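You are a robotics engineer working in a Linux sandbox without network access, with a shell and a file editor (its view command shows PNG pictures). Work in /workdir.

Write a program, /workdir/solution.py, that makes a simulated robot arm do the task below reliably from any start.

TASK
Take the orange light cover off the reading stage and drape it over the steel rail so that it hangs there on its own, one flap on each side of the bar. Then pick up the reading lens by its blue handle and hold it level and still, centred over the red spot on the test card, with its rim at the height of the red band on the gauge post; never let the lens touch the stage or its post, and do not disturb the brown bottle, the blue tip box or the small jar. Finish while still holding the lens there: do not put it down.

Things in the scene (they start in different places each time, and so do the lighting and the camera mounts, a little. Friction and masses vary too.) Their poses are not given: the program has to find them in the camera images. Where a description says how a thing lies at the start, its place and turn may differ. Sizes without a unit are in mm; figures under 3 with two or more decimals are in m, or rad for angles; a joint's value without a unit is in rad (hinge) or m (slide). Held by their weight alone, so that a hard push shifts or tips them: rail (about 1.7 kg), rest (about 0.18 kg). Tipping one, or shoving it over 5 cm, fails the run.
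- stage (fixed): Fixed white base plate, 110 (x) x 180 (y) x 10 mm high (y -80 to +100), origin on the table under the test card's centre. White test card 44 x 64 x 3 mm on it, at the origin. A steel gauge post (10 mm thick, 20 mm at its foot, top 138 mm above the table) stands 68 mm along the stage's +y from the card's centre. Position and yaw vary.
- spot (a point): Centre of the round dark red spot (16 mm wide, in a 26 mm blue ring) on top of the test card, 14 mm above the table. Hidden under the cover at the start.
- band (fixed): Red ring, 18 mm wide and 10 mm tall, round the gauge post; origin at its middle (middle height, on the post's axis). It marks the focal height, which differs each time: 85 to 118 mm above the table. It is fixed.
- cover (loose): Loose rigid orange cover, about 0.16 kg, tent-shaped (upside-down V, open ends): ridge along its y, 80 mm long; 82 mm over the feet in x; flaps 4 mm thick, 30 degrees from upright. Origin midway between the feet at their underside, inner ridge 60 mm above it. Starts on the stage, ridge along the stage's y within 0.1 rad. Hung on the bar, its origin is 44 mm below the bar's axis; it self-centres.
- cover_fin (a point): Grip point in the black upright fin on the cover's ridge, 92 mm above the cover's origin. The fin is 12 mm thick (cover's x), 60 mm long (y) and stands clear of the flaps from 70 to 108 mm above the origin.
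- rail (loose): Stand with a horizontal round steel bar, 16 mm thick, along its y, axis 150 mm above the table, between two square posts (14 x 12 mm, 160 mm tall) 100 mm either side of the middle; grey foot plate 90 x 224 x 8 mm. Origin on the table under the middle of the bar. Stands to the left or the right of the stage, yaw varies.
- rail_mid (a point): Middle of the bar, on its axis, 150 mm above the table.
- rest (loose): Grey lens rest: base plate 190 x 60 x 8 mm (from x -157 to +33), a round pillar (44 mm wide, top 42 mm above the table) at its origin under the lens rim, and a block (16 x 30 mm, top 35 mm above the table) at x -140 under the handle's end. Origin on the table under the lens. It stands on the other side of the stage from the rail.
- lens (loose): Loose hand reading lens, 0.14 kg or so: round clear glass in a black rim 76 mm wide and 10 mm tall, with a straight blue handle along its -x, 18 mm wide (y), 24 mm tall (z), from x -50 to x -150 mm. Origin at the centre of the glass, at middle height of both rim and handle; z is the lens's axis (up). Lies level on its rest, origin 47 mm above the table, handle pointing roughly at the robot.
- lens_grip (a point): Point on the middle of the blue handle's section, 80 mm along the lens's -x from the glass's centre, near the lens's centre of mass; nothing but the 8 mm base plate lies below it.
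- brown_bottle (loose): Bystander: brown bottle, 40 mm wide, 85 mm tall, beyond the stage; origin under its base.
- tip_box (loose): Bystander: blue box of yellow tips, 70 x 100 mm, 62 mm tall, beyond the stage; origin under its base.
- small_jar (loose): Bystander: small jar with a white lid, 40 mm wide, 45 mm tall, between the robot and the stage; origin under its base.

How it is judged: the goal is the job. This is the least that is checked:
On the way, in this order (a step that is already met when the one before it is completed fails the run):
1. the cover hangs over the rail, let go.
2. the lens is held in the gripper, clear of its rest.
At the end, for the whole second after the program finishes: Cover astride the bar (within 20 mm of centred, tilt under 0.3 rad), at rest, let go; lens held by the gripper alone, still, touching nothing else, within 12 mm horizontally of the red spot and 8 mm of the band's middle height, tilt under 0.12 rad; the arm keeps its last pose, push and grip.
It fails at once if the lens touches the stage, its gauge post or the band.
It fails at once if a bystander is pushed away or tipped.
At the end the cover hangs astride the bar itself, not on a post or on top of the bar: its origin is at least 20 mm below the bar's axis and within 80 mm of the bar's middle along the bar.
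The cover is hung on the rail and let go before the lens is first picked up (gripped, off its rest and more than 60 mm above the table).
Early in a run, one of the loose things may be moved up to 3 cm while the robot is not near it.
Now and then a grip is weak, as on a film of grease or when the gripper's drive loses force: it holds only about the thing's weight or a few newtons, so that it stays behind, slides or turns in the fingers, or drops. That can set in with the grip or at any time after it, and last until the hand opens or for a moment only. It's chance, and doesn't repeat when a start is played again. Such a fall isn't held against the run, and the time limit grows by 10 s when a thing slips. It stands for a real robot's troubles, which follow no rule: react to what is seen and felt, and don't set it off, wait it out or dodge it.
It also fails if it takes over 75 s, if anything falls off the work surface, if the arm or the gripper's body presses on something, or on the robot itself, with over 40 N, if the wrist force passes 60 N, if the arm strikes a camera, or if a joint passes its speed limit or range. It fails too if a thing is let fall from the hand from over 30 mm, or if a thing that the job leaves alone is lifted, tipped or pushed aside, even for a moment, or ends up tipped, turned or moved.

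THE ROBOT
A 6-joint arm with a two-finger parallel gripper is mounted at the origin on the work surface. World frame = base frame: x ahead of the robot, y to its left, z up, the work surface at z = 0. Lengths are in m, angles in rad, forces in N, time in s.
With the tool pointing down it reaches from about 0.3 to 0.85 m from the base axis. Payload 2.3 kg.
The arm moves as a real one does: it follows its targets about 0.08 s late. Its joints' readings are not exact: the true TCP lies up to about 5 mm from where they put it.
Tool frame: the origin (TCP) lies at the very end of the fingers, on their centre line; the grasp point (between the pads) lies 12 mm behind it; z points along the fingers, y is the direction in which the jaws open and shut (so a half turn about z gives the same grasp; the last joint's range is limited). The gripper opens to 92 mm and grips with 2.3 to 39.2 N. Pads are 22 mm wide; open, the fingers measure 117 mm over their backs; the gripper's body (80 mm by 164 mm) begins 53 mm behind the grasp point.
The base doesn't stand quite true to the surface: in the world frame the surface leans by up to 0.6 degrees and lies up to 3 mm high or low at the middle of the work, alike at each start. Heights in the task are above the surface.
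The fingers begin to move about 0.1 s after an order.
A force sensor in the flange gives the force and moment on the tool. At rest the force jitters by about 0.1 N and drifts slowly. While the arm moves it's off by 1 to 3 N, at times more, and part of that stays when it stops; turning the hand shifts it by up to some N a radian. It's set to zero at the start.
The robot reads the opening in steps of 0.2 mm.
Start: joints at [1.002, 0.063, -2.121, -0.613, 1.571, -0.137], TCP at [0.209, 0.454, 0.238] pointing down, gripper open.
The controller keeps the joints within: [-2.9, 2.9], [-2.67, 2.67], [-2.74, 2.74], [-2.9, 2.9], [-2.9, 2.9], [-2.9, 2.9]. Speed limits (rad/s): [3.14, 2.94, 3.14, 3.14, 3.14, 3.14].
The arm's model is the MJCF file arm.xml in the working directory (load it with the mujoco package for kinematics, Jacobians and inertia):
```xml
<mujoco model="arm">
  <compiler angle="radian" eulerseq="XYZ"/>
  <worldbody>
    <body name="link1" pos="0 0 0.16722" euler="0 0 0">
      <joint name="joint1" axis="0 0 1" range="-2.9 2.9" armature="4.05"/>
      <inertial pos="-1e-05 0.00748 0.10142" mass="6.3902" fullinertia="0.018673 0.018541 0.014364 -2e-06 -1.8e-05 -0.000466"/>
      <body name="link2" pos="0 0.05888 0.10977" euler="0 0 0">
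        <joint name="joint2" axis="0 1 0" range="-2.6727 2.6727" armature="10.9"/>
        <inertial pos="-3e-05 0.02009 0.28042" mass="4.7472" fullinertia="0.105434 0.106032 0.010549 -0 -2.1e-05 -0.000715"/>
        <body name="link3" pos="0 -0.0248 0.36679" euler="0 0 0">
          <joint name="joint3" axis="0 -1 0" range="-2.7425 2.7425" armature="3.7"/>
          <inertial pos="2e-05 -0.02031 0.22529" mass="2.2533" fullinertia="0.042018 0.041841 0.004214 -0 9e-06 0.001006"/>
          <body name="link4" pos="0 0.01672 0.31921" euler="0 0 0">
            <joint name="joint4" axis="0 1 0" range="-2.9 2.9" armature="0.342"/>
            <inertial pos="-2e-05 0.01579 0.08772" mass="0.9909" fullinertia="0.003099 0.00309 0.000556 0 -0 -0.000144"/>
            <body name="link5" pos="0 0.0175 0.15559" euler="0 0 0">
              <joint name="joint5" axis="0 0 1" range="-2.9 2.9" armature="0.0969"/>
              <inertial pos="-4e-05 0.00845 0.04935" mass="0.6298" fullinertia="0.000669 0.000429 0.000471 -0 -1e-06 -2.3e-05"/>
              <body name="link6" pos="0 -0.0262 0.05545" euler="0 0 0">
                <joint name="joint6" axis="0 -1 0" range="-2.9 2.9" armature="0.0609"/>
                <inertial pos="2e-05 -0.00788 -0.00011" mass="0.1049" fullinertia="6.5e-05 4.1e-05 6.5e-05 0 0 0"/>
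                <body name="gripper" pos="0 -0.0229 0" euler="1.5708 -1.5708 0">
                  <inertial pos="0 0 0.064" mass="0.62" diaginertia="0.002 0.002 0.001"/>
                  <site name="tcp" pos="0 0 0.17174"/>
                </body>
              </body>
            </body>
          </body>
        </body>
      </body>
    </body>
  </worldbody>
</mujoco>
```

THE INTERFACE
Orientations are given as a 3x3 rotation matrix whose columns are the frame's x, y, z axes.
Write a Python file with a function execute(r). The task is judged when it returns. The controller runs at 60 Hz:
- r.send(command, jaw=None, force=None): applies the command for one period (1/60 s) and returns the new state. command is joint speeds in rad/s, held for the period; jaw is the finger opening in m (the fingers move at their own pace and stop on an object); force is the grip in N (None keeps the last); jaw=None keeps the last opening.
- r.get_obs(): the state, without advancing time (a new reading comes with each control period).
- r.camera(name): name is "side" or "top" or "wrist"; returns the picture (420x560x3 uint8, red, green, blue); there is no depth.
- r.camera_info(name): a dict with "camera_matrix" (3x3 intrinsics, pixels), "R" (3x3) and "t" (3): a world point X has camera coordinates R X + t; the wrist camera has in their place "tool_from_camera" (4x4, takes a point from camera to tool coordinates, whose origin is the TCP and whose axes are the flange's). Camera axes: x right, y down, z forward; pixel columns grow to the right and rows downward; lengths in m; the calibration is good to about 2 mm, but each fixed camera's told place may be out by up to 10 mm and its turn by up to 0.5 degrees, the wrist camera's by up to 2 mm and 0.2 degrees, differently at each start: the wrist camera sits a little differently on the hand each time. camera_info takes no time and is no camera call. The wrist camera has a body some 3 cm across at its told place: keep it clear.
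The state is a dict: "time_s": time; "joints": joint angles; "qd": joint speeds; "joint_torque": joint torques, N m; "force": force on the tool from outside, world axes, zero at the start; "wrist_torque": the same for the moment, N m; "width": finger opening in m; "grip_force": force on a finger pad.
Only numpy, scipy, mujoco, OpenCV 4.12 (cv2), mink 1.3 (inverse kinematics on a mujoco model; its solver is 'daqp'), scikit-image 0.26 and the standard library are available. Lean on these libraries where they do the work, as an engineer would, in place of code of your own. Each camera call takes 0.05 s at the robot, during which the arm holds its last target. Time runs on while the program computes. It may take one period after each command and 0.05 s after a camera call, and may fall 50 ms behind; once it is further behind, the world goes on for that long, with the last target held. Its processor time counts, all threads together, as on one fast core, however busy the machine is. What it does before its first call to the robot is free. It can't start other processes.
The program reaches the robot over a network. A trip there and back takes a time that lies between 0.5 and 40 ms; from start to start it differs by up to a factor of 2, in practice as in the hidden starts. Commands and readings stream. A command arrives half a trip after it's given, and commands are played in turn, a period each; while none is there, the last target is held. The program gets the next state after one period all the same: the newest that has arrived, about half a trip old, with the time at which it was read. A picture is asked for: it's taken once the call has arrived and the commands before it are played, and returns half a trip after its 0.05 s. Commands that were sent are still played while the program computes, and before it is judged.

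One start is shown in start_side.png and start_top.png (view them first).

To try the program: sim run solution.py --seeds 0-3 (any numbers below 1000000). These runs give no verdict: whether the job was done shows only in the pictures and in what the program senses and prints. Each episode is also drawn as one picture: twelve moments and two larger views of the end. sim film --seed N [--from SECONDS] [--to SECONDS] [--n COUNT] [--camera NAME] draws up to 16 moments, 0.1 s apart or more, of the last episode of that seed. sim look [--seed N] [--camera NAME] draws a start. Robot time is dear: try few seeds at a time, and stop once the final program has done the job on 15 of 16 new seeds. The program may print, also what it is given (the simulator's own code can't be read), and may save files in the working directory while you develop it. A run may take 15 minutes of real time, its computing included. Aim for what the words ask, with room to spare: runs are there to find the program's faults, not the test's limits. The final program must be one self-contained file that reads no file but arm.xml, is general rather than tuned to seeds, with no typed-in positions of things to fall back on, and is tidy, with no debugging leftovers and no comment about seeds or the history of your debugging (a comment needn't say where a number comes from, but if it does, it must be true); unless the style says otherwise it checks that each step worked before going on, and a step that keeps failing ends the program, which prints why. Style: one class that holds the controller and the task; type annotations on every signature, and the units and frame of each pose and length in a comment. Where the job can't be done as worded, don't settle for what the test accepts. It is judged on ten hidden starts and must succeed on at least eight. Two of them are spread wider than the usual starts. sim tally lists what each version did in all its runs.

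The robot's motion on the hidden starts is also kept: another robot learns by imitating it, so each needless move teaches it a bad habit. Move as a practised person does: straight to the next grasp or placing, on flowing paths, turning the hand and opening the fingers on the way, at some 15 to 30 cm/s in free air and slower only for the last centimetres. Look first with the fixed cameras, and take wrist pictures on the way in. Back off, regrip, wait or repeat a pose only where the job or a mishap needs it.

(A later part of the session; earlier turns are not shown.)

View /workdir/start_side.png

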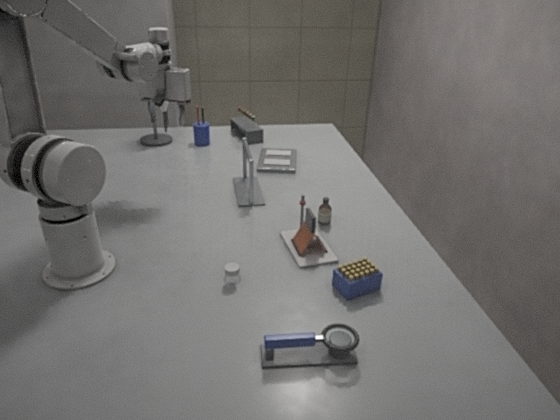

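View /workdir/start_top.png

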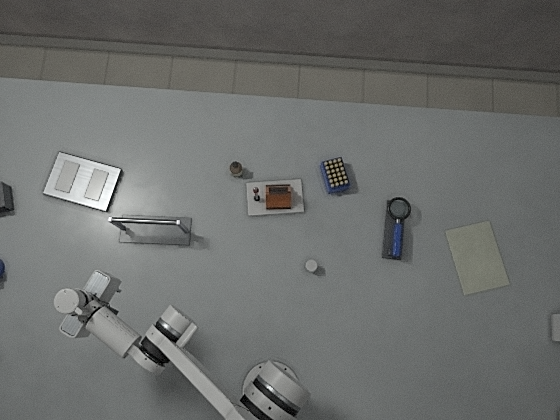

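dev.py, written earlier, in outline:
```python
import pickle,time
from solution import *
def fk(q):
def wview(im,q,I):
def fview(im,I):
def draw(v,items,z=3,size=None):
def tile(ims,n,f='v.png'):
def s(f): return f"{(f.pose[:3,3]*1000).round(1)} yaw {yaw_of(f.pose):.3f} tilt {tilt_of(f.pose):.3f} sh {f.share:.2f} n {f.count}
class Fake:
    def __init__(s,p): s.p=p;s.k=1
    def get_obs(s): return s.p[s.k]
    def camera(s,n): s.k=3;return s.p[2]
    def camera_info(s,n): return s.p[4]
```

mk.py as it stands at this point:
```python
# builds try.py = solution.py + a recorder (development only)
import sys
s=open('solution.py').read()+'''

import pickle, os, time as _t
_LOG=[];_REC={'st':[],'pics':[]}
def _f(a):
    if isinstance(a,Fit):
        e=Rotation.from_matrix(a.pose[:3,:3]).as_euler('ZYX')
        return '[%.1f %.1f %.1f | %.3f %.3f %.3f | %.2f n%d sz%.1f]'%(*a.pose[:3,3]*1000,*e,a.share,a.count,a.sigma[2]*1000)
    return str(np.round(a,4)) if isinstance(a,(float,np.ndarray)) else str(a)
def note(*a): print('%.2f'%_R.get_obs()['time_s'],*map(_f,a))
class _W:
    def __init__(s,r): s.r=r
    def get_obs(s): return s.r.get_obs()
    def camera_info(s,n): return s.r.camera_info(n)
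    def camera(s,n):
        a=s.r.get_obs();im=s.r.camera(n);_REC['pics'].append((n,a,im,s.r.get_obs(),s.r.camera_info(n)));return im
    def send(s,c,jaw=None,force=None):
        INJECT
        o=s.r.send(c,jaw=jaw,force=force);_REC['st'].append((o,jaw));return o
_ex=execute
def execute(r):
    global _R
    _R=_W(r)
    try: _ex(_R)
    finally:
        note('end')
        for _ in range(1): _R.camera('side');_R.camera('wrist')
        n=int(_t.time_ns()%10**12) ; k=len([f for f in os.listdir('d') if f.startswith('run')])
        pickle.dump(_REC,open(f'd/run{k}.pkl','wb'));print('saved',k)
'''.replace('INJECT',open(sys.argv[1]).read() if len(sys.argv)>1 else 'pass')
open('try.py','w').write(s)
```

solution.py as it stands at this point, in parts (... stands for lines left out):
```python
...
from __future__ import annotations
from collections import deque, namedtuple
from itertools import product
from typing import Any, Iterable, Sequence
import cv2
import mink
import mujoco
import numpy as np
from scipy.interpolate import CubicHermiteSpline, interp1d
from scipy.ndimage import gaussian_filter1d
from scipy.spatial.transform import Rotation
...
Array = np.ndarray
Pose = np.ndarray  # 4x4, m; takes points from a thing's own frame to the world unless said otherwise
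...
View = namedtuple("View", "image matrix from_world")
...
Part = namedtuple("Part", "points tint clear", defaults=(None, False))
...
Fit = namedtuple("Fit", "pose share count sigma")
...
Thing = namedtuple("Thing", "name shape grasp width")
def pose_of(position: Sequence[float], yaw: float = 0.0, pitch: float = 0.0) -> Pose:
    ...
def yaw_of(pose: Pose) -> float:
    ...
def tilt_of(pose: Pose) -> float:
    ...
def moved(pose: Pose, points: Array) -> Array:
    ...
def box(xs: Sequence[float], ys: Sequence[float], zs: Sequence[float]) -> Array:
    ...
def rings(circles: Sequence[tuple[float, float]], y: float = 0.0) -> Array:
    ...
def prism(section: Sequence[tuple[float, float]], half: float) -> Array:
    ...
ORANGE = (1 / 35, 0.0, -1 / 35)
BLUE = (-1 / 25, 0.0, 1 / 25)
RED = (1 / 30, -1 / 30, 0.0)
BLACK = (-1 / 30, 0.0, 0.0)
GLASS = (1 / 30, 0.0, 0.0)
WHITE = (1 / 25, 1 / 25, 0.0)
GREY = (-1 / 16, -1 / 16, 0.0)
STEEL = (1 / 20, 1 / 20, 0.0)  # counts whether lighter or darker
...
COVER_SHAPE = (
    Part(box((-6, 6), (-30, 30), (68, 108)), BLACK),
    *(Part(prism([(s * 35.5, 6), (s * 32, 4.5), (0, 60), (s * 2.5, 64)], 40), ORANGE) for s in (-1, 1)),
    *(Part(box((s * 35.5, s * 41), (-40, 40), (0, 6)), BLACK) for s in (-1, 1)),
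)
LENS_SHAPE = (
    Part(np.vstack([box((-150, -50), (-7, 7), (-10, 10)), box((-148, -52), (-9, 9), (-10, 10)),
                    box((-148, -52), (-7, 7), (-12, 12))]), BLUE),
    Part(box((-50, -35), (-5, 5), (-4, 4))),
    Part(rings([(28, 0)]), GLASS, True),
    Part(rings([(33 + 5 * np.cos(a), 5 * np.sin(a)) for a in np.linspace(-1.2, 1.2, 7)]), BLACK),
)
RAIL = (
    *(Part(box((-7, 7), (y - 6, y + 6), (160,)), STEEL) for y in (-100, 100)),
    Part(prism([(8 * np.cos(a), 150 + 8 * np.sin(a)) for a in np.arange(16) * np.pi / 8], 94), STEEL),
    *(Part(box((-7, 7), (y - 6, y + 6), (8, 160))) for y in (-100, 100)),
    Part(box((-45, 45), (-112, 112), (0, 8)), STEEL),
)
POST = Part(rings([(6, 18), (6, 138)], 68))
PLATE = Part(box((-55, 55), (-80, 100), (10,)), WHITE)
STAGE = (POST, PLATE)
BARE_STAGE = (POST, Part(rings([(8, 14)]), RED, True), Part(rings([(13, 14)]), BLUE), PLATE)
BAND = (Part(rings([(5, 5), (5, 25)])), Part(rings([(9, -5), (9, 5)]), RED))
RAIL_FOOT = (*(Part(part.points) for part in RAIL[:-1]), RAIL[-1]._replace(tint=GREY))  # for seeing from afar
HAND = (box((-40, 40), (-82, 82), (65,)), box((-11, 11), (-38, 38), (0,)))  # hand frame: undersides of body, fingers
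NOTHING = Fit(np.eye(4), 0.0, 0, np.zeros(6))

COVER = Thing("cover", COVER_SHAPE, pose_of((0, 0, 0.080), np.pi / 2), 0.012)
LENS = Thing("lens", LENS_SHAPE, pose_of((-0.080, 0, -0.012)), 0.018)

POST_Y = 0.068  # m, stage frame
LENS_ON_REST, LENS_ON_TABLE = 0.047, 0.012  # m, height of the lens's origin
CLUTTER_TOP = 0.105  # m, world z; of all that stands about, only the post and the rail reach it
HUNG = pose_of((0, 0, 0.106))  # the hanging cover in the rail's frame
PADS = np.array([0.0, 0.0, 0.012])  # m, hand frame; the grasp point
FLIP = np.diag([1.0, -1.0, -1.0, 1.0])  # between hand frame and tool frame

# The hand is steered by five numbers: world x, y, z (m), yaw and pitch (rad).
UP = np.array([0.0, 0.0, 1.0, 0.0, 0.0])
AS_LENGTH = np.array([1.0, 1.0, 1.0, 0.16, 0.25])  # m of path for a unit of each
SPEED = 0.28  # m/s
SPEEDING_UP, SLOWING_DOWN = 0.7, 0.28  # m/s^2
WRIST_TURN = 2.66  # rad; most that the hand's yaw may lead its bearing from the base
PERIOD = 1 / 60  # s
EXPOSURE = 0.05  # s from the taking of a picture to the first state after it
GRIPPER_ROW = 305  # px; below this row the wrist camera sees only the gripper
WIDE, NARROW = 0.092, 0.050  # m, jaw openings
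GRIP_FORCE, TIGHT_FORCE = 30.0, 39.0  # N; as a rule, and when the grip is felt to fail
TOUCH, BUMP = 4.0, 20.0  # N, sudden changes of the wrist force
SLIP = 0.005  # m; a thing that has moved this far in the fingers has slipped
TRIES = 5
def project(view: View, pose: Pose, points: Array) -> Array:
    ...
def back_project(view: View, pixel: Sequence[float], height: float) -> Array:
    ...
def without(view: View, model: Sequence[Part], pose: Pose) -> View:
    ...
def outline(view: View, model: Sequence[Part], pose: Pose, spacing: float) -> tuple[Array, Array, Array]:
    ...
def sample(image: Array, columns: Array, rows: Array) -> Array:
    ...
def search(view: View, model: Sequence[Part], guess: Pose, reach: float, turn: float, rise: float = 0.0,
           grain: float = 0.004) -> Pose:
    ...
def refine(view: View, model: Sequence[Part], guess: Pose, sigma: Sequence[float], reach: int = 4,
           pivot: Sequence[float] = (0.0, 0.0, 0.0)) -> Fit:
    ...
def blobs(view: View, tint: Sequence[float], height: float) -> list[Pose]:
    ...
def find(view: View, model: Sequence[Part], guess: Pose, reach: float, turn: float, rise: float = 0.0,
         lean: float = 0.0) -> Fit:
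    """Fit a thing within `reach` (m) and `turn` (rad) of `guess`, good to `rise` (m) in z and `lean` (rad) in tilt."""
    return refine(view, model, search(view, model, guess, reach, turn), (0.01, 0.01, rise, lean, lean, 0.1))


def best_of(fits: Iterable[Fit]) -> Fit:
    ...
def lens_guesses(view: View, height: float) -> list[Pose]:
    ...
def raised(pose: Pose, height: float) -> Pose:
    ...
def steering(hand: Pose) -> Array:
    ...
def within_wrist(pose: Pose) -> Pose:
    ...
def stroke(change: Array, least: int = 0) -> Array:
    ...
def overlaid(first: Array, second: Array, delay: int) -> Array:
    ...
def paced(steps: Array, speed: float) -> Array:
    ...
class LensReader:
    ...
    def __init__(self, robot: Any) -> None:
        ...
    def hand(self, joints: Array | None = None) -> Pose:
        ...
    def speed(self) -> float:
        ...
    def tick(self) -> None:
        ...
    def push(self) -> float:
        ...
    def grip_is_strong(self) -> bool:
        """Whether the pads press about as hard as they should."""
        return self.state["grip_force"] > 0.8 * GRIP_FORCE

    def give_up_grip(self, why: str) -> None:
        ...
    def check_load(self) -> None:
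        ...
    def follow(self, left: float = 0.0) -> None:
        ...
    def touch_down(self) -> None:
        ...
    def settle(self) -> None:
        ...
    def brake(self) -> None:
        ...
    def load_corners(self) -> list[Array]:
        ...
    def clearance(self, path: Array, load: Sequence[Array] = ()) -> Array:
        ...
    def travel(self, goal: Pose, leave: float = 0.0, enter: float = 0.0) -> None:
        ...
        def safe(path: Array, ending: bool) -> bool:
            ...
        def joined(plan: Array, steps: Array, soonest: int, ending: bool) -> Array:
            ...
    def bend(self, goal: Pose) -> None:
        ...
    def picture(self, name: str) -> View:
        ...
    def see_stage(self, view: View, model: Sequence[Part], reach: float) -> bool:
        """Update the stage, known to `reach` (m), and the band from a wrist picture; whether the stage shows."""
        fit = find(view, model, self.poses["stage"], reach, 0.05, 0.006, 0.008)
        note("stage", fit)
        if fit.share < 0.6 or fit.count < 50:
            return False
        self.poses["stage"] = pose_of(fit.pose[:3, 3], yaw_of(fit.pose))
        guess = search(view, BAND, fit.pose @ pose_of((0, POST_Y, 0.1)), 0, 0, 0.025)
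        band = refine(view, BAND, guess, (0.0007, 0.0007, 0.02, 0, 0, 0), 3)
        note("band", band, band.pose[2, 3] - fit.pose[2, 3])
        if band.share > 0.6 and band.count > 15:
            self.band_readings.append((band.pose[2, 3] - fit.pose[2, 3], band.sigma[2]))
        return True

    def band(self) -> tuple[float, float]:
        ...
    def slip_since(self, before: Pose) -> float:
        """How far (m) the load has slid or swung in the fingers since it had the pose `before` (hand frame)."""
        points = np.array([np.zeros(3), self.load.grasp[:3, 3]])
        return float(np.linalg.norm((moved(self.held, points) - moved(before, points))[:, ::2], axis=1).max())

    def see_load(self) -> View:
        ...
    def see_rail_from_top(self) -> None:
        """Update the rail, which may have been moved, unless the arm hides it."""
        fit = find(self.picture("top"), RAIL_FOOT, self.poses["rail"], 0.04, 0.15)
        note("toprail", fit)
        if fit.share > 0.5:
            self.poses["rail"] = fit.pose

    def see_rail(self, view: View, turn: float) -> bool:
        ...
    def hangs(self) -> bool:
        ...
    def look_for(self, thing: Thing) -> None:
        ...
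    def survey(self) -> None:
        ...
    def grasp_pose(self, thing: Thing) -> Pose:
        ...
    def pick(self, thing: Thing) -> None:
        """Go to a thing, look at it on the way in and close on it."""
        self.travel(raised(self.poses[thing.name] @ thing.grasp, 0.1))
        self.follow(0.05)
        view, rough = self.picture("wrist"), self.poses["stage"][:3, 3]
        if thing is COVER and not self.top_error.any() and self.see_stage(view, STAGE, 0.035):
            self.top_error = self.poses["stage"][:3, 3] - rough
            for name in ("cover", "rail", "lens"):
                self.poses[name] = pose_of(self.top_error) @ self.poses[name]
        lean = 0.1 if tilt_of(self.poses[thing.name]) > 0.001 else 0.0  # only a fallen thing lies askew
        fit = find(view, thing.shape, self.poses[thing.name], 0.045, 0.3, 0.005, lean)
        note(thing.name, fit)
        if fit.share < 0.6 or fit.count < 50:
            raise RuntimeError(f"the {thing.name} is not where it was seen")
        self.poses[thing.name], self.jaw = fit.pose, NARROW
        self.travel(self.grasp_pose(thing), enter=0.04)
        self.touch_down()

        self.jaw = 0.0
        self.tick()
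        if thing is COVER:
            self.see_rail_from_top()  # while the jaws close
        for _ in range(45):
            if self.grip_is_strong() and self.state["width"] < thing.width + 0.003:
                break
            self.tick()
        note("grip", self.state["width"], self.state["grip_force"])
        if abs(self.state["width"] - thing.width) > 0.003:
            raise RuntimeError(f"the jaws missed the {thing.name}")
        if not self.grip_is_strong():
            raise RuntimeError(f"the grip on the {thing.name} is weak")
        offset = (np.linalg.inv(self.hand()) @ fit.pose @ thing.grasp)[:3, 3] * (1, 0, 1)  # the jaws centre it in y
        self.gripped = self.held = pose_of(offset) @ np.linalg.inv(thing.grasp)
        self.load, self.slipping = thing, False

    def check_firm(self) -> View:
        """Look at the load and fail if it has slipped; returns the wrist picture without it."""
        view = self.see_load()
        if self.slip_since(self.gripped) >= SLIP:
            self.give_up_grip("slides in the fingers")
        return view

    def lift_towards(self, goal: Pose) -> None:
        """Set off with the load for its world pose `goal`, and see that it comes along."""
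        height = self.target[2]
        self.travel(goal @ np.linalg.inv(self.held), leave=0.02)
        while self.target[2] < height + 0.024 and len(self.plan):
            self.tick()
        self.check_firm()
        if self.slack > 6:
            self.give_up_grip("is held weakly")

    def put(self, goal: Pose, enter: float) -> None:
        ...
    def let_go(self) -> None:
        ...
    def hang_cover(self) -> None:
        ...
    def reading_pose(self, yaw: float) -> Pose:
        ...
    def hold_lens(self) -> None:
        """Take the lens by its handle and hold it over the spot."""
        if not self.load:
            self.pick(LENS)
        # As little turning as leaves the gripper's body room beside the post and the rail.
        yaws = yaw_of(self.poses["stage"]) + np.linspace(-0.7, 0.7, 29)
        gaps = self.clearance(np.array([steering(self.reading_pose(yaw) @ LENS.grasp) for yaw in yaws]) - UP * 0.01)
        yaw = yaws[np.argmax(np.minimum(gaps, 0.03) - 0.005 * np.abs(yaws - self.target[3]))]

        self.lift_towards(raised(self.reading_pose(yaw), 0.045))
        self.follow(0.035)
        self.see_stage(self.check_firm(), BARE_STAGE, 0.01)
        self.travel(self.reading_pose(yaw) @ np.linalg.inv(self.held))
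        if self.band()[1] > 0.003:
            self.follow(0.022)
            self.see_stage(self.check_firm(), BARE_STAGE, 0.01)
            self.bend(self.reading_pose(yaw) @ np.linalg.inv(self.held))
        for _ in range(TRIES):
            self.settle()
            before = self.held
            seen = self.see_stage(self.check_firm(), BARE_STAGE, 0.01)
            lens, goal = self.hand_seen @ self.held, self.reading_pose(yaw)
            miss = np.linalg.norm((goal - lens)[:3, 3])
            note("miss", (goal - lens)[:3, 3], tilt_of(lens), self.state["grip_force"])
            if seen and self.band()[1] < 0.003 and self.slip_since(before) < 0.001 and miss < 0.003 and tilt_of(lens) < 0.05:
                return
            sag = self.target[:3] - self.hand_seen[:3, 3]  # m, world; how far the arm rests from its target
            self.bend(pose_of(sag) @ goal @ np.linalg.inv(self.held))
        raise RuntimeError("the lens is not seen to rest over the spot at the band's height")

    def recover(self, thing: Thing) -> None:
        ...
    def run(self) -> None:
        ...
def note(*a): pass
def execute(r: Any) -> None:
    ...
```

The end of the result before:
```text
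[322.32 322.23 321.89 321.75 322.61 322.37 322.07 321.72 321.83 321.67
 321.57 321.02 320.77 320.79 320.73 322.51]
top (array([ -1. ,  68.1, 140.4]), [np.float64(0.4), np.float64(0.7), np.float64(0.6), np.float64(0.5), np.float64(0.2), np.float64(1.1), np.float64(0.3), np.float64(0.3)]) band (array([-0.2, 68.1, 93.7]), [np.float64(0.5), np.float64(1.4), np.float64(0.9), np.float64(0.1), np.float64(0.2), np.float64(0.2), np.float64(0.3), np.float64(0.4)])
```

```bash
cd /workdir; cat > tside.py <<'E'
from dev import *
import sys
B=(Part(rings([(8.3,-5),(9,-4.3),(9,4.3),(8.3,5)]),(1/40,-1/40,0)),)
RIM=LENS.shape[2:]
ims=[];out=[]
for run in map(int,sys.argv[1:]):
    r,v=replay(run,-1);r.load=LENS;r.held=r.gripped=np.linalg.inv(LENS.grasp);r.robot.k=1;r.state=r.robot.get_obs();v=r.see_load()
    L=r.hand_seen@r.held;st=find(v,BARE_STAGE,pose_of((*L[:2,3],0),yaw_of(L)),.01,.8,.006)
    BB=(BAND[0],B[0]._replace(tint=(1/60,-1/35,0)));b=refine(v,BB,search(v,BB,st.pose@pose_of((0,POST_Y,.1)),0,0,.025),(.0007,.0007,.02,0,0,0),3)
    _,sv=replay(run,-2)
    l2=refine(sv,RIM,search(sv,LENS.shape,L,.02,0,.0,.001),(.02,.02,0,0,0,0),2)
    g=pose_of((l2.pose-L)[:3,3])@b.pose
    b2=refine(sv,B,search(sv,B,g,0,0,.01,.001),(.002,0,.02,0,0,0),2)
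    print(run,'wrist: lens-band %.1f, off spot %.1f'%((L-b.pose)[2,3]*1000,np.linalg.norm((L-st.pose)[:2,3])*1000),' side: lens-band %.1f'%((l2.pose-b2.pose)[2,3]*1000),round(l2.share,2),round(b2.share,2))
    ims.append(draw(sv,[(RIM,l2.pose),(B,b2.pose)],6,360))
tile(ims,6)
E
python tside.py 0 1 2 4 5 6 7 9 10 11 12 13 14 15 16
```

View /workdir/v.png

```text
0 wrist: lens-band -1.2, off spot 1.6  side: lens-band 0.8 1.0 0.82
1 wrist: lens-band 1.3, off spot 0.9  side: lens-band 4.6 1.0 0.9
2 wrist: lens-band 0.8, off spot 1.2  side: lens-band 1.5 1.0 0.6
4 wrist: lens-band 1.6, off spot 1.5  side: lens-band 11.6 0.57 0.0
5 wrist: lens-band 1.6, off spot 0.3  side: lens-band 1.5 0.74 0.0
6 wrist: lens-band 1.1, off spot 0.9  side: lens-band 4.4 0.97 0.7
7 wrist: lens-band 0.9, off spot 0.8  side: lens-band 2.0 0.91 1.0
9 wrist: lens-band 1.0, off spot 1.8  side: lens-band -9.0 0.79 0.0
10 wrist: lens-band 1.3, off spot 0.8  side: lens-band 11.3 0.91 0.0
11 wrist: lens-band 1.9, off spot 0.7  side: lens-band 4.9 1.0 0.45
12 wrist: lens-band -0.6, off spot 0.8  side: lens-band 2.8 1.0 0.0
13 wrist: lens-band 1.0, off spot 1.3  side: lens-band 3.8 0.94 0.0
14 wrist: lens-band -0.9, off spot 0.3  side: lens-band -0.9 0.86 0.0
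15 wrist: lens-band 0.1, off spot 0.9  side: lens-band 2.5 1.0 0.91
16 wrist: lens-band -1.1, off spot 0.3  side: lens-band 1.4 0.99 1.0
```

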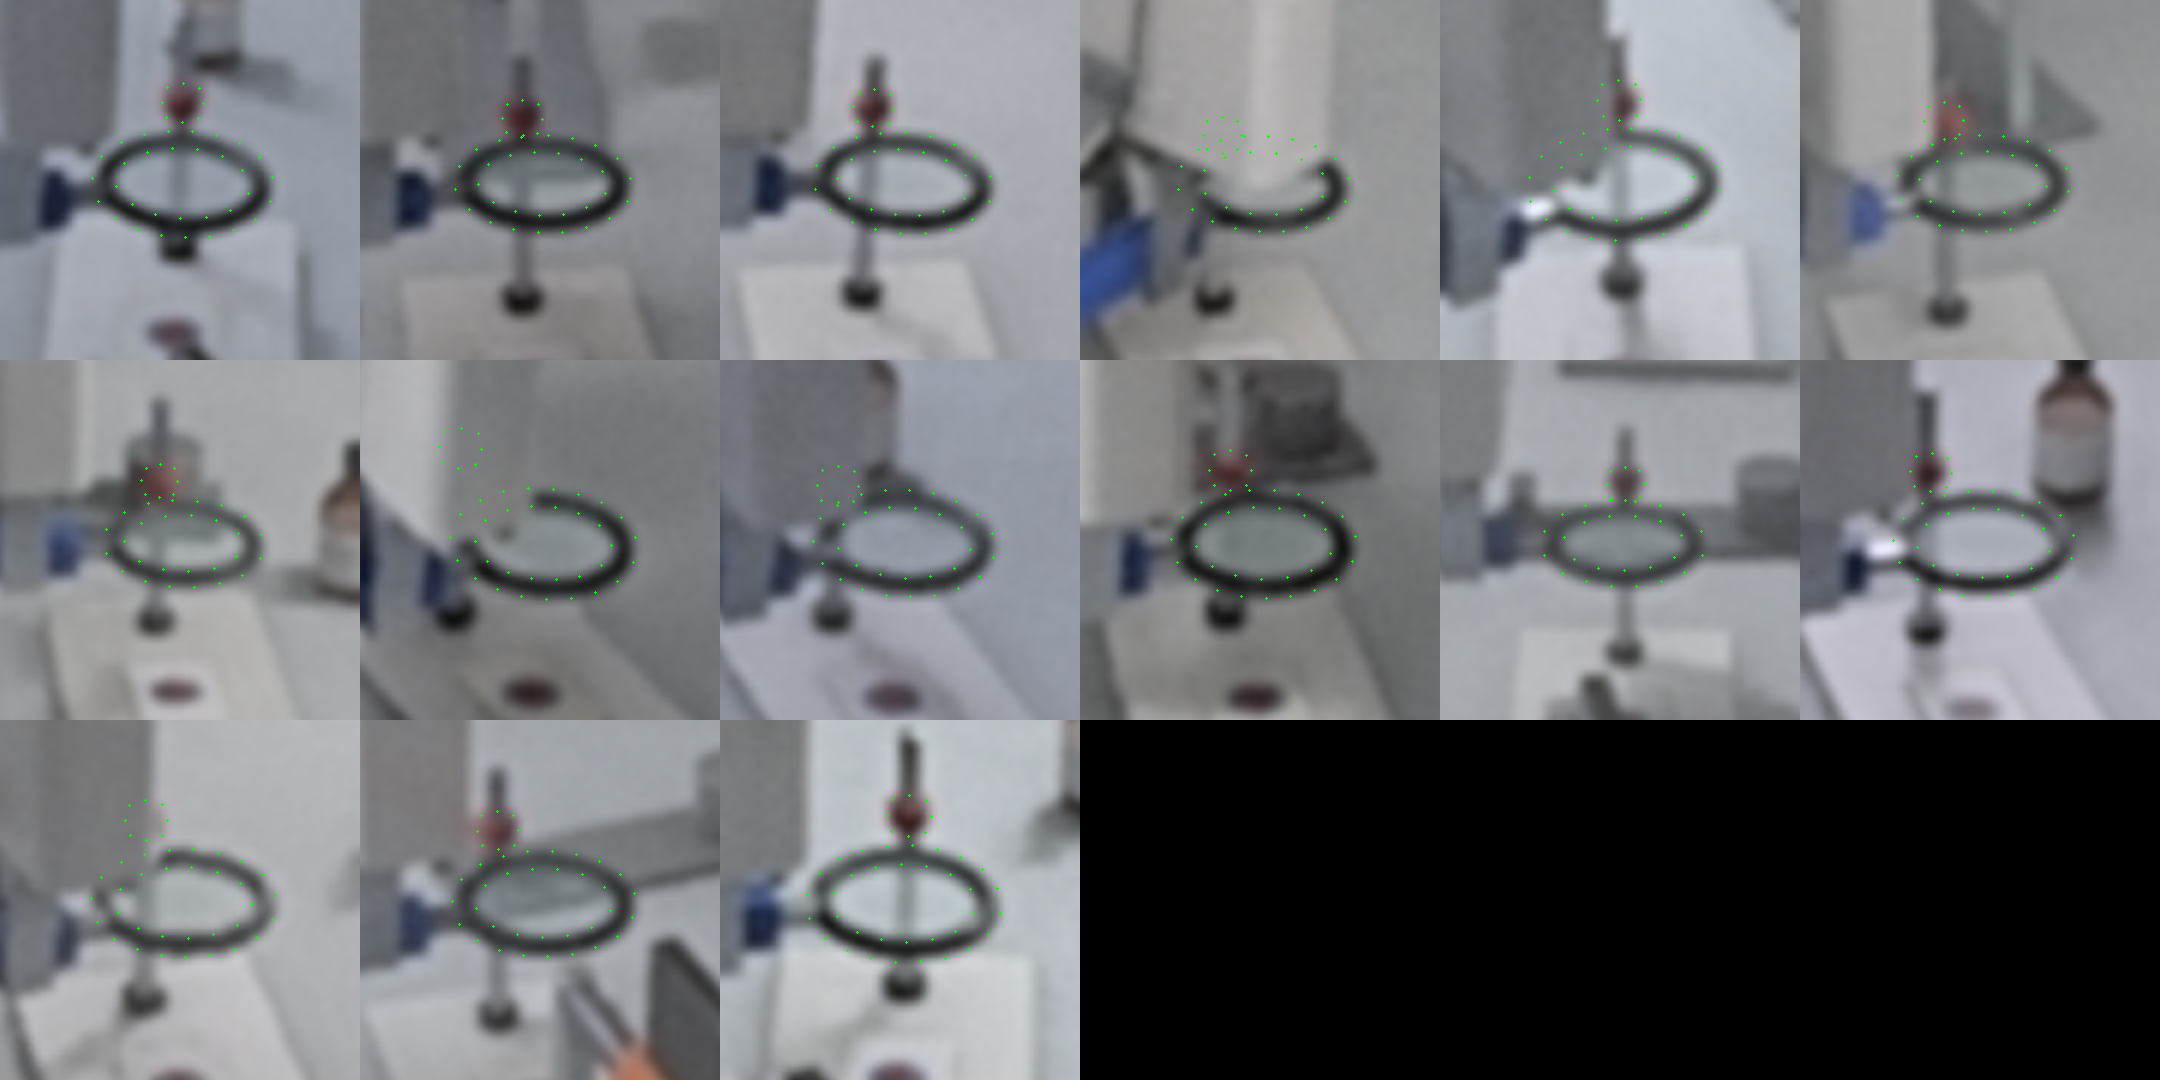

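```bash
cd /workdir; python - <<'E'
s=open('solution.py').read()
def rep(a,b):
    global s
    assert s.count(a)==1,a
    s=s.replace(a,b)
rep("Part(rings([(9, -5), (9, 5)]), RED))","Part(rings([(8.3, -5), (9, -4.3), (9, 4.3), (8.3, 5)]), DEEP_RED))")
rep("BLACK = (","DEEP_RED = (1 / 60, -1 / 35, 0.0)\nBLACK = (")
rep("LENS_ON_REST, LENS","BAND_BIAS = 0.002  # m by which the wrist camera, seeing the post near its picture's edge, overrates the band's height\nLENS_ON_REST, LENS")
rep("append((band.pose[2, 3] - fit.pose[2, 3], band","append((band.pose[2, 3] - fit.pose[2, 3] - BAND_BIAS, band")
rep("band.share > 0.6 and band.count > 15","band.share > 0.65 and band.count > 20")
rep("> 0.8 * GRIP_FORCE","> 0.9 * GRIP_FORCE")
rep("        return float(np.linalg.norm((moved(self.held, points) - moved(before, points))[:, ::2], axis=1).max())",
"        shifts = (moved(self.held, points) - moved(before, points)) * (0.5, 0, 1)  # x is seen less surely, y is fixed\n        return float(np.linalg.norm(shifts, axis=1).max())")
rep("def check_firm(self) -> View:","def check_firm(self, most: float = SLIP) -> View:")
rep("fail if it has slipped; returns","fail if it has slipped `most` (m); returns")
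rep("self.slip_since(self.gripped) >= SLIP","self.slip_since(self.gripped) >= most")
rep("        self.check_firm()\n        if self.slack > 6","        self.check_firm(0.8 * SLIP)\n        if self.slack > 6")
rep('''    return refine(view, model, search(view, model, guess, reach, turn), (0.01, 0.01, rise, lean, lean, 0.1))
''','''    fit = refine(view, model, search(view, model, guess, reach, turn), (0.01, 0.01, rise, lean, lean, 0.1))
    return fit._replace(pose=pose_of(fit.pose[:3, 3], yaw_of(fit.pose))) if tilt_of(fit.pose) < 0.08 else fit
''')
rep("reach, 0.05, 0.006, 0.008)","reach, 0.05, 0.006)")
rep("= pose_of(fit.pose[:3, 3], yaw_of(fit.pose))\n        guess","= fit.pose\n        guess")
rep('''        # As little turning as leaves the gripper's body room beside the post and the rail.
        yaws = yaw_of(self.poses["stage"]) + np.linspace(-0.7, 0.7, 29)
''','''        # As little turning as leaves the gripper's body room beside post and rail, and keeps the band in view.
        turns = np.linspace(-0.7, 0.6, 27)  # rad, stage frame
        yaws = yaw_of(self.poses["stage"]) + turns
''')
rep("yaw = yaws[np.argmax(np.minimum(gaps, 0.03) - 0.005 * np.abs(yaws - self.target[3]))]","cost = 0.005 * np.abs(yaws - self.target[3]) + 0.02 * np.maximum(turns - 0.3, 0)\n        yaw = yaws[np.argmax(np.minimum(gaps, 0.03) - cost)]")
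rep('''            if seen and self.band()[1] < 0.003 and self.slip_since(before) < 0.001 and miss < 0.003 and tilt_of(lens) < 0.05:
                return
            sag = self.target[:3] - self.hand_seen[:3, 3]  # m, world; how far the arm rests from its target
            self.bend(pose_of(sag) @ goal @ np.linalg.inv(self.held))
''','''            if miss > 0.003 or tilt_of(lens) > 0.05:
                sag = self.target[:3] - self.hand_seen[:3, 3]  # m, world; how far the arm rests from its target
                self.bend(pose_of(sag) @ goal @ np.linalg.inv(self.held))
            elif seen and self.band()[1] < 0.004 and self.slip_since(before) < 0.001:
                return
''')
open('solution.py','w').write(s)
E
cat > inj.txt <<'E'
global _I
        if '_I' not in globals(): _I=dict(n=0,k=0,was=False)
        o=s.r.get_obs();h=o['grip_force']>20 and o['width']>.008
        _I['k']=_I['k']+1 if h else 0
        if _I['k']==(TC if o['width']<.015 else TL) and not _I.get(o['width']<.015): _I[o['width']<.015]=1;_I['n']=9;note('INJECT')
        if _I['n']>0: _I['n']-=1;jaw=.035
E
sed 's/TC/72/; s/TL/62/' inj.txt > i1.txt; python mk.py i1.txt; (sim run try.py --seeds 46; sim run try.py --seeds 48-49) > o3.txt; grep -vE '[0-9] (stage|slip|survey|grip) ' o3.txt
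```

```text
seed 46: ran (9.67 s, 0.9 s of it while the program computed)
  peaks (forces smoothed over 0.04 s; joint_speed as a share of its limit): {'wrist_N': 3.02, 'joint_speed': 0.32}
  printed:
    2.63 band [526.0 35.2 115.6 | 0.069 -0.000 -0.000 | 0.93 n27 sz6.9] 0.1167
    2.63 cover [526.9 -38.5 8.2 | 0.040 0.000 0.000 | 0.84 n123 sz2.9]
    3.80 toprail [537.8 -257.6 -1.1 | 0.188 0.000 0.000 | 0.98 n44 sz0.0]
    4.53 held [0.1 -0.3 -80.1 | -1.571 0.005 0.008 | 0.81 n118 sz1.4]
    5.45 INJECT
    hang_cover, try 1: the cover slipped out of the fingers.
    6.99 look wrist [533.7 -231.0 103.0 | 0.147 0.000 0.000 | 0.40 n64 sz6.0]
    7.13 look top [551.5 -203.0 3.0 | 0.280 0.000 0.000 | 0.56 n25 sz0.0]
    hang_cover, try 2: the cover is nowhere to be seen in a pose it can be taken from.
    7.35 look wrist [533.9 -232.2 102.7 | 0.147 0.000 0.000 | 0.38 n61 sz5.9]
    7.49 look top [551.5 -203.2 3.0 | 0.279 0.000 0.000 | 0.56 n25 sz0.0]
    hang_cover, try 3: the cover is nowhere to be seen in a pose it can be taken from.
    7.70 look wrist [533.8 -231.0 102.8 | 0.152 0.000 0.000 | 0.36 n58 sz6.0]
    7.84 look top [551.5 -203.0 3.0 | 0.281 0.000 0.000 | 0.53 n24 sz0.0]
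    hang_cover, try 4: the cover is nowhere to be seen in a pose it can be taken from.
    8.04 look wrist [541.3 -282.5 105.1 | 0.202 0.000 0.000 | 0.36 n53 sz9.5]
    8.18 look top [551.4 -203.1 3.0 | 0.281 0.000 0.000 | 0.56 n25 sz0.0]
    hang_cover, try 5: the cover is nowhere to be seen in a pose it can be taken from.
    Stopped: hang_cover failed 5 times.
    8.18 end
    saved 17
seed 46 drawn, picture: /workdir/pics/film_21_46.png
1 run
seed 48: ran (25.49 s, 0.42 s of it while the program computed)
  peaks (forces smoothed over 0.04 s; joint_speed as a share of its limit): {'wrist_N': 3.83, 'joint_speed': 0.34}
  printed:
    2.77 band [557.3 20.4 98.3 | 0.115 -0.000 -0.000 | 0.79 n22 sz9.3] 0.1
    2.77 cover [566.5 -45.2 7.9 | 0.073 0.000 0.000 | 0.93 n136 sz2.8]
    3.97 toprail [518.7 347.0 -1.7 | 0.012 0.000 0.000 | 1.00 n29 sz0.0]
    4.71 held [1.6 0.2 -80.3 | -1.571 0.002 0.003 | 0.87 n129 sz1.4]
    5.62 INJECT
    hang_cover, try 1: the cover slipped out of the fingers.
    7.08 look wrist [593.3 138.2 0.9 | 0.136 0.000 0.000 | 1.00 n57 sz6.7]
    7.98 cover [593.9 136.8 -1.1 | 0.135 0.000 0.000 | 0.94 n122 sz3.3]
    9.18 toprail [518.8 347.1 -1.7 | 0.012 0.000 0.000 | 1.00 n29 sz0.0]
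    9.91 held [-0.5 0.3 -81.1 | -1.572 0.002 -0.008 | 0.90 n130 sz1.4]
    11.57 held [-0.5 0.2 -81.4 | -1.572 0.001 -0.008 | 0.91 n132 sz1.4]
    11.57 rail [517.0 355.7 -1.7 | 0.014 -0.000 -0.000 | 0.82 n181 sz1.0]
    12.82 hung [-2.8 0.2 -1.0 | -0.000 0.054 -0.010 | 0.91 n153 sz1.6]
    15.69 lens [512.0 -285.2 47.5 | -0.356 0.000 0.000 | 0.89 n150 sz1.7]
    17.56 held [78.5 0.7 11.6 | 0.001 -0.011 0.001 | 0.76 n191 sz2.6]
    18.31 INJECT
    18.73 held [74.3 2.6 -38.4 | 0.008 0.437 0.002 | 0.27 n63 sz2.8]
    hold_lens, try 1: the lens is not to be seen in the hand.
    hold_lens, try 2: the lens slipped out of the fingers.
    20.01 look wrist [554.9 -104.1 16.7 | -0.385 0.000 0.000 | 0.95 n156 sz2.7]
    20.50 lens [555.1 -104.8 17.1 | -0.391 0.000 0.000 | 0.91 n161 sz2.0]
    22.35 held [78.6 0.3 12.0 | 0.000 -0.015 0.001 | 0.72 n179 sz2.6]
    23.02 held [78.6 0.3 12.1 | 0.001 -0.015 0.001 | 0.93 n232 sz2.5]
    23.02 band [558.5 20.0 97.9 | 0.122 -0.000 0.000 | 1.00 n48 sz1.4] 0.0992
    23.99 held [78.6 0.3 12.1 | 0.001 -0.012 0.001 | 0.90 n227 sz2.5]
    23.99 band [558.7 19.3 98.1 | 0.113 -0.000 0.000 | 1.00 n64 sz1.2] 0.0993
    23.99 miss [-0.0009 -0.0002 -0.0007] 0.002 29.0911
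    Done: the cover hangs on the rail and the lens is held over the spot.
    23.99 end
    saved 18
seed 49: ran (27.02 s, 0.33 s of it while the program computed)
  peaks (forces smoothed over 0.04 s; joint_speed as a share of its limit): {'wrist_N': 3.97, 'joint_speed': 0.37}
  printed:
    2.58 band [488.4 16.8 105.0 | 0.072 -0.000 -0.000 | 0.93 n26 sz7.3] 0.1059
    2.58 cover [488.9 -57.0 8.0 | -0.016 0.000 0.000 | 0.75 n110 sz3.1]
    3.76 toprail [475.3 -378.2 -0.9 | 0.334 0.000 0.000 | 0.82 n37 sz0.0]
    4.50 held [3.6 -1.7 -80.1 | -1.569 0.001 0.005 | 0.72 n108 sz1.5]
    5.42 INJECT
    hang_cover, try 1: the cover slipped out of the fingers.
    6.99 look wrist [540.6 -253.3 1.0 | 0.525 0.000 0.000 | 0.97 n127 sz4.5]
    7.84 cover [540.6 -251.1 -0.1 | 0.527 0.000 0.000 | 0.92 n122 sz3.3]
    9.04 toprail [474.6 -380.0 -0.9 | 0.344 0.000 0.000 | 0.87 n39 sz0.0]
    9.77 held [-0.6 -1.5 -80.0 | -1.571 0.001 -0.014 | 0.89 n128 sz1.4]
    11.11 held [-0.4 -1.6 -80.1 | -1.571 0.003 -0.014 | 0.84 n121 sz1.5]
    11.11 rail [474.1 -375.6 -0.9 | 0.349 -0.000 0.000 | 0.69 n112 sz1.0]
    12.38 hung [0.4 -0.7 1.8 | -0.011 0.003 -0.011 | 0.72 n122 sz1.6]
    15.62 lens [548.9 396.8 45.8 | 0.341 0.000 0.000 | 0.80 n150 sz1.9]
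    17.48 held [77.2 -1.5 12.4 | -0.000 -0.017 0.001 | 0.82 n209 sz2.5]
    18.23 INJECT
    hold_lens, try 1: the lens is held weakly.
    hold_lens, try 2: the lens slipped out of the fingers.
    19.86 look wrist [507.8 280.9 11.3 | 0.391 0.000 0.000 | 0.86 n139 sz2.9]
    20.83 lens [507.4 281.8 10.9 | 0.393 0.000 0.000 | 0.90 n154 sz2.1]
    22.69 held [78.3 -1.5 8.7 | -0.000 -0.013 0.001 | 0.88 n221 sz2.5]
    24.34 held [78.3 -1.5 9.0 | 0.001 -0.008 0.001 | 0.94 n236 sz2.5]
    24.34 band [486.9 14.6 108.8 | 0.072 -0.000 0.000 | 0.57 n21 sz6.1] 0.1096
    24.84 held [78.4 -1.5 8.9 | 0.001 -0.005 0.001 | 0.94 n237 sz2.5]
    24.84 band [486.5 17.2 102.9 | 0.071 -0.000 0.000 | 0.94 n49 sz1.7] 0.1065
    25.52 held [78.4 -1.5 8.9 | 0.001 -0.006 0.001 | 0.93 n235 sz2.5]
    25.52 band [486.9 17.0 105.6 | 0.071 -0.000 0.000 | 0.99 n67 sz1.2] 0.1064
    25.52 miss [-0.0006  0.0004  0.0013] 0.0036 29.9946
    Done: the cover hangs on the rail and the lens is held over the spot.
    25.52 end
    saved 19
seed 48 drawn, picture: /workdir/pics/film_23_48.png
seed 49 drawn, picture: /workdir/pics/film_23_49.png
2 run
```

View /workdir/pics/film_21_46.png

View /workdir/pics/film_23_49.png

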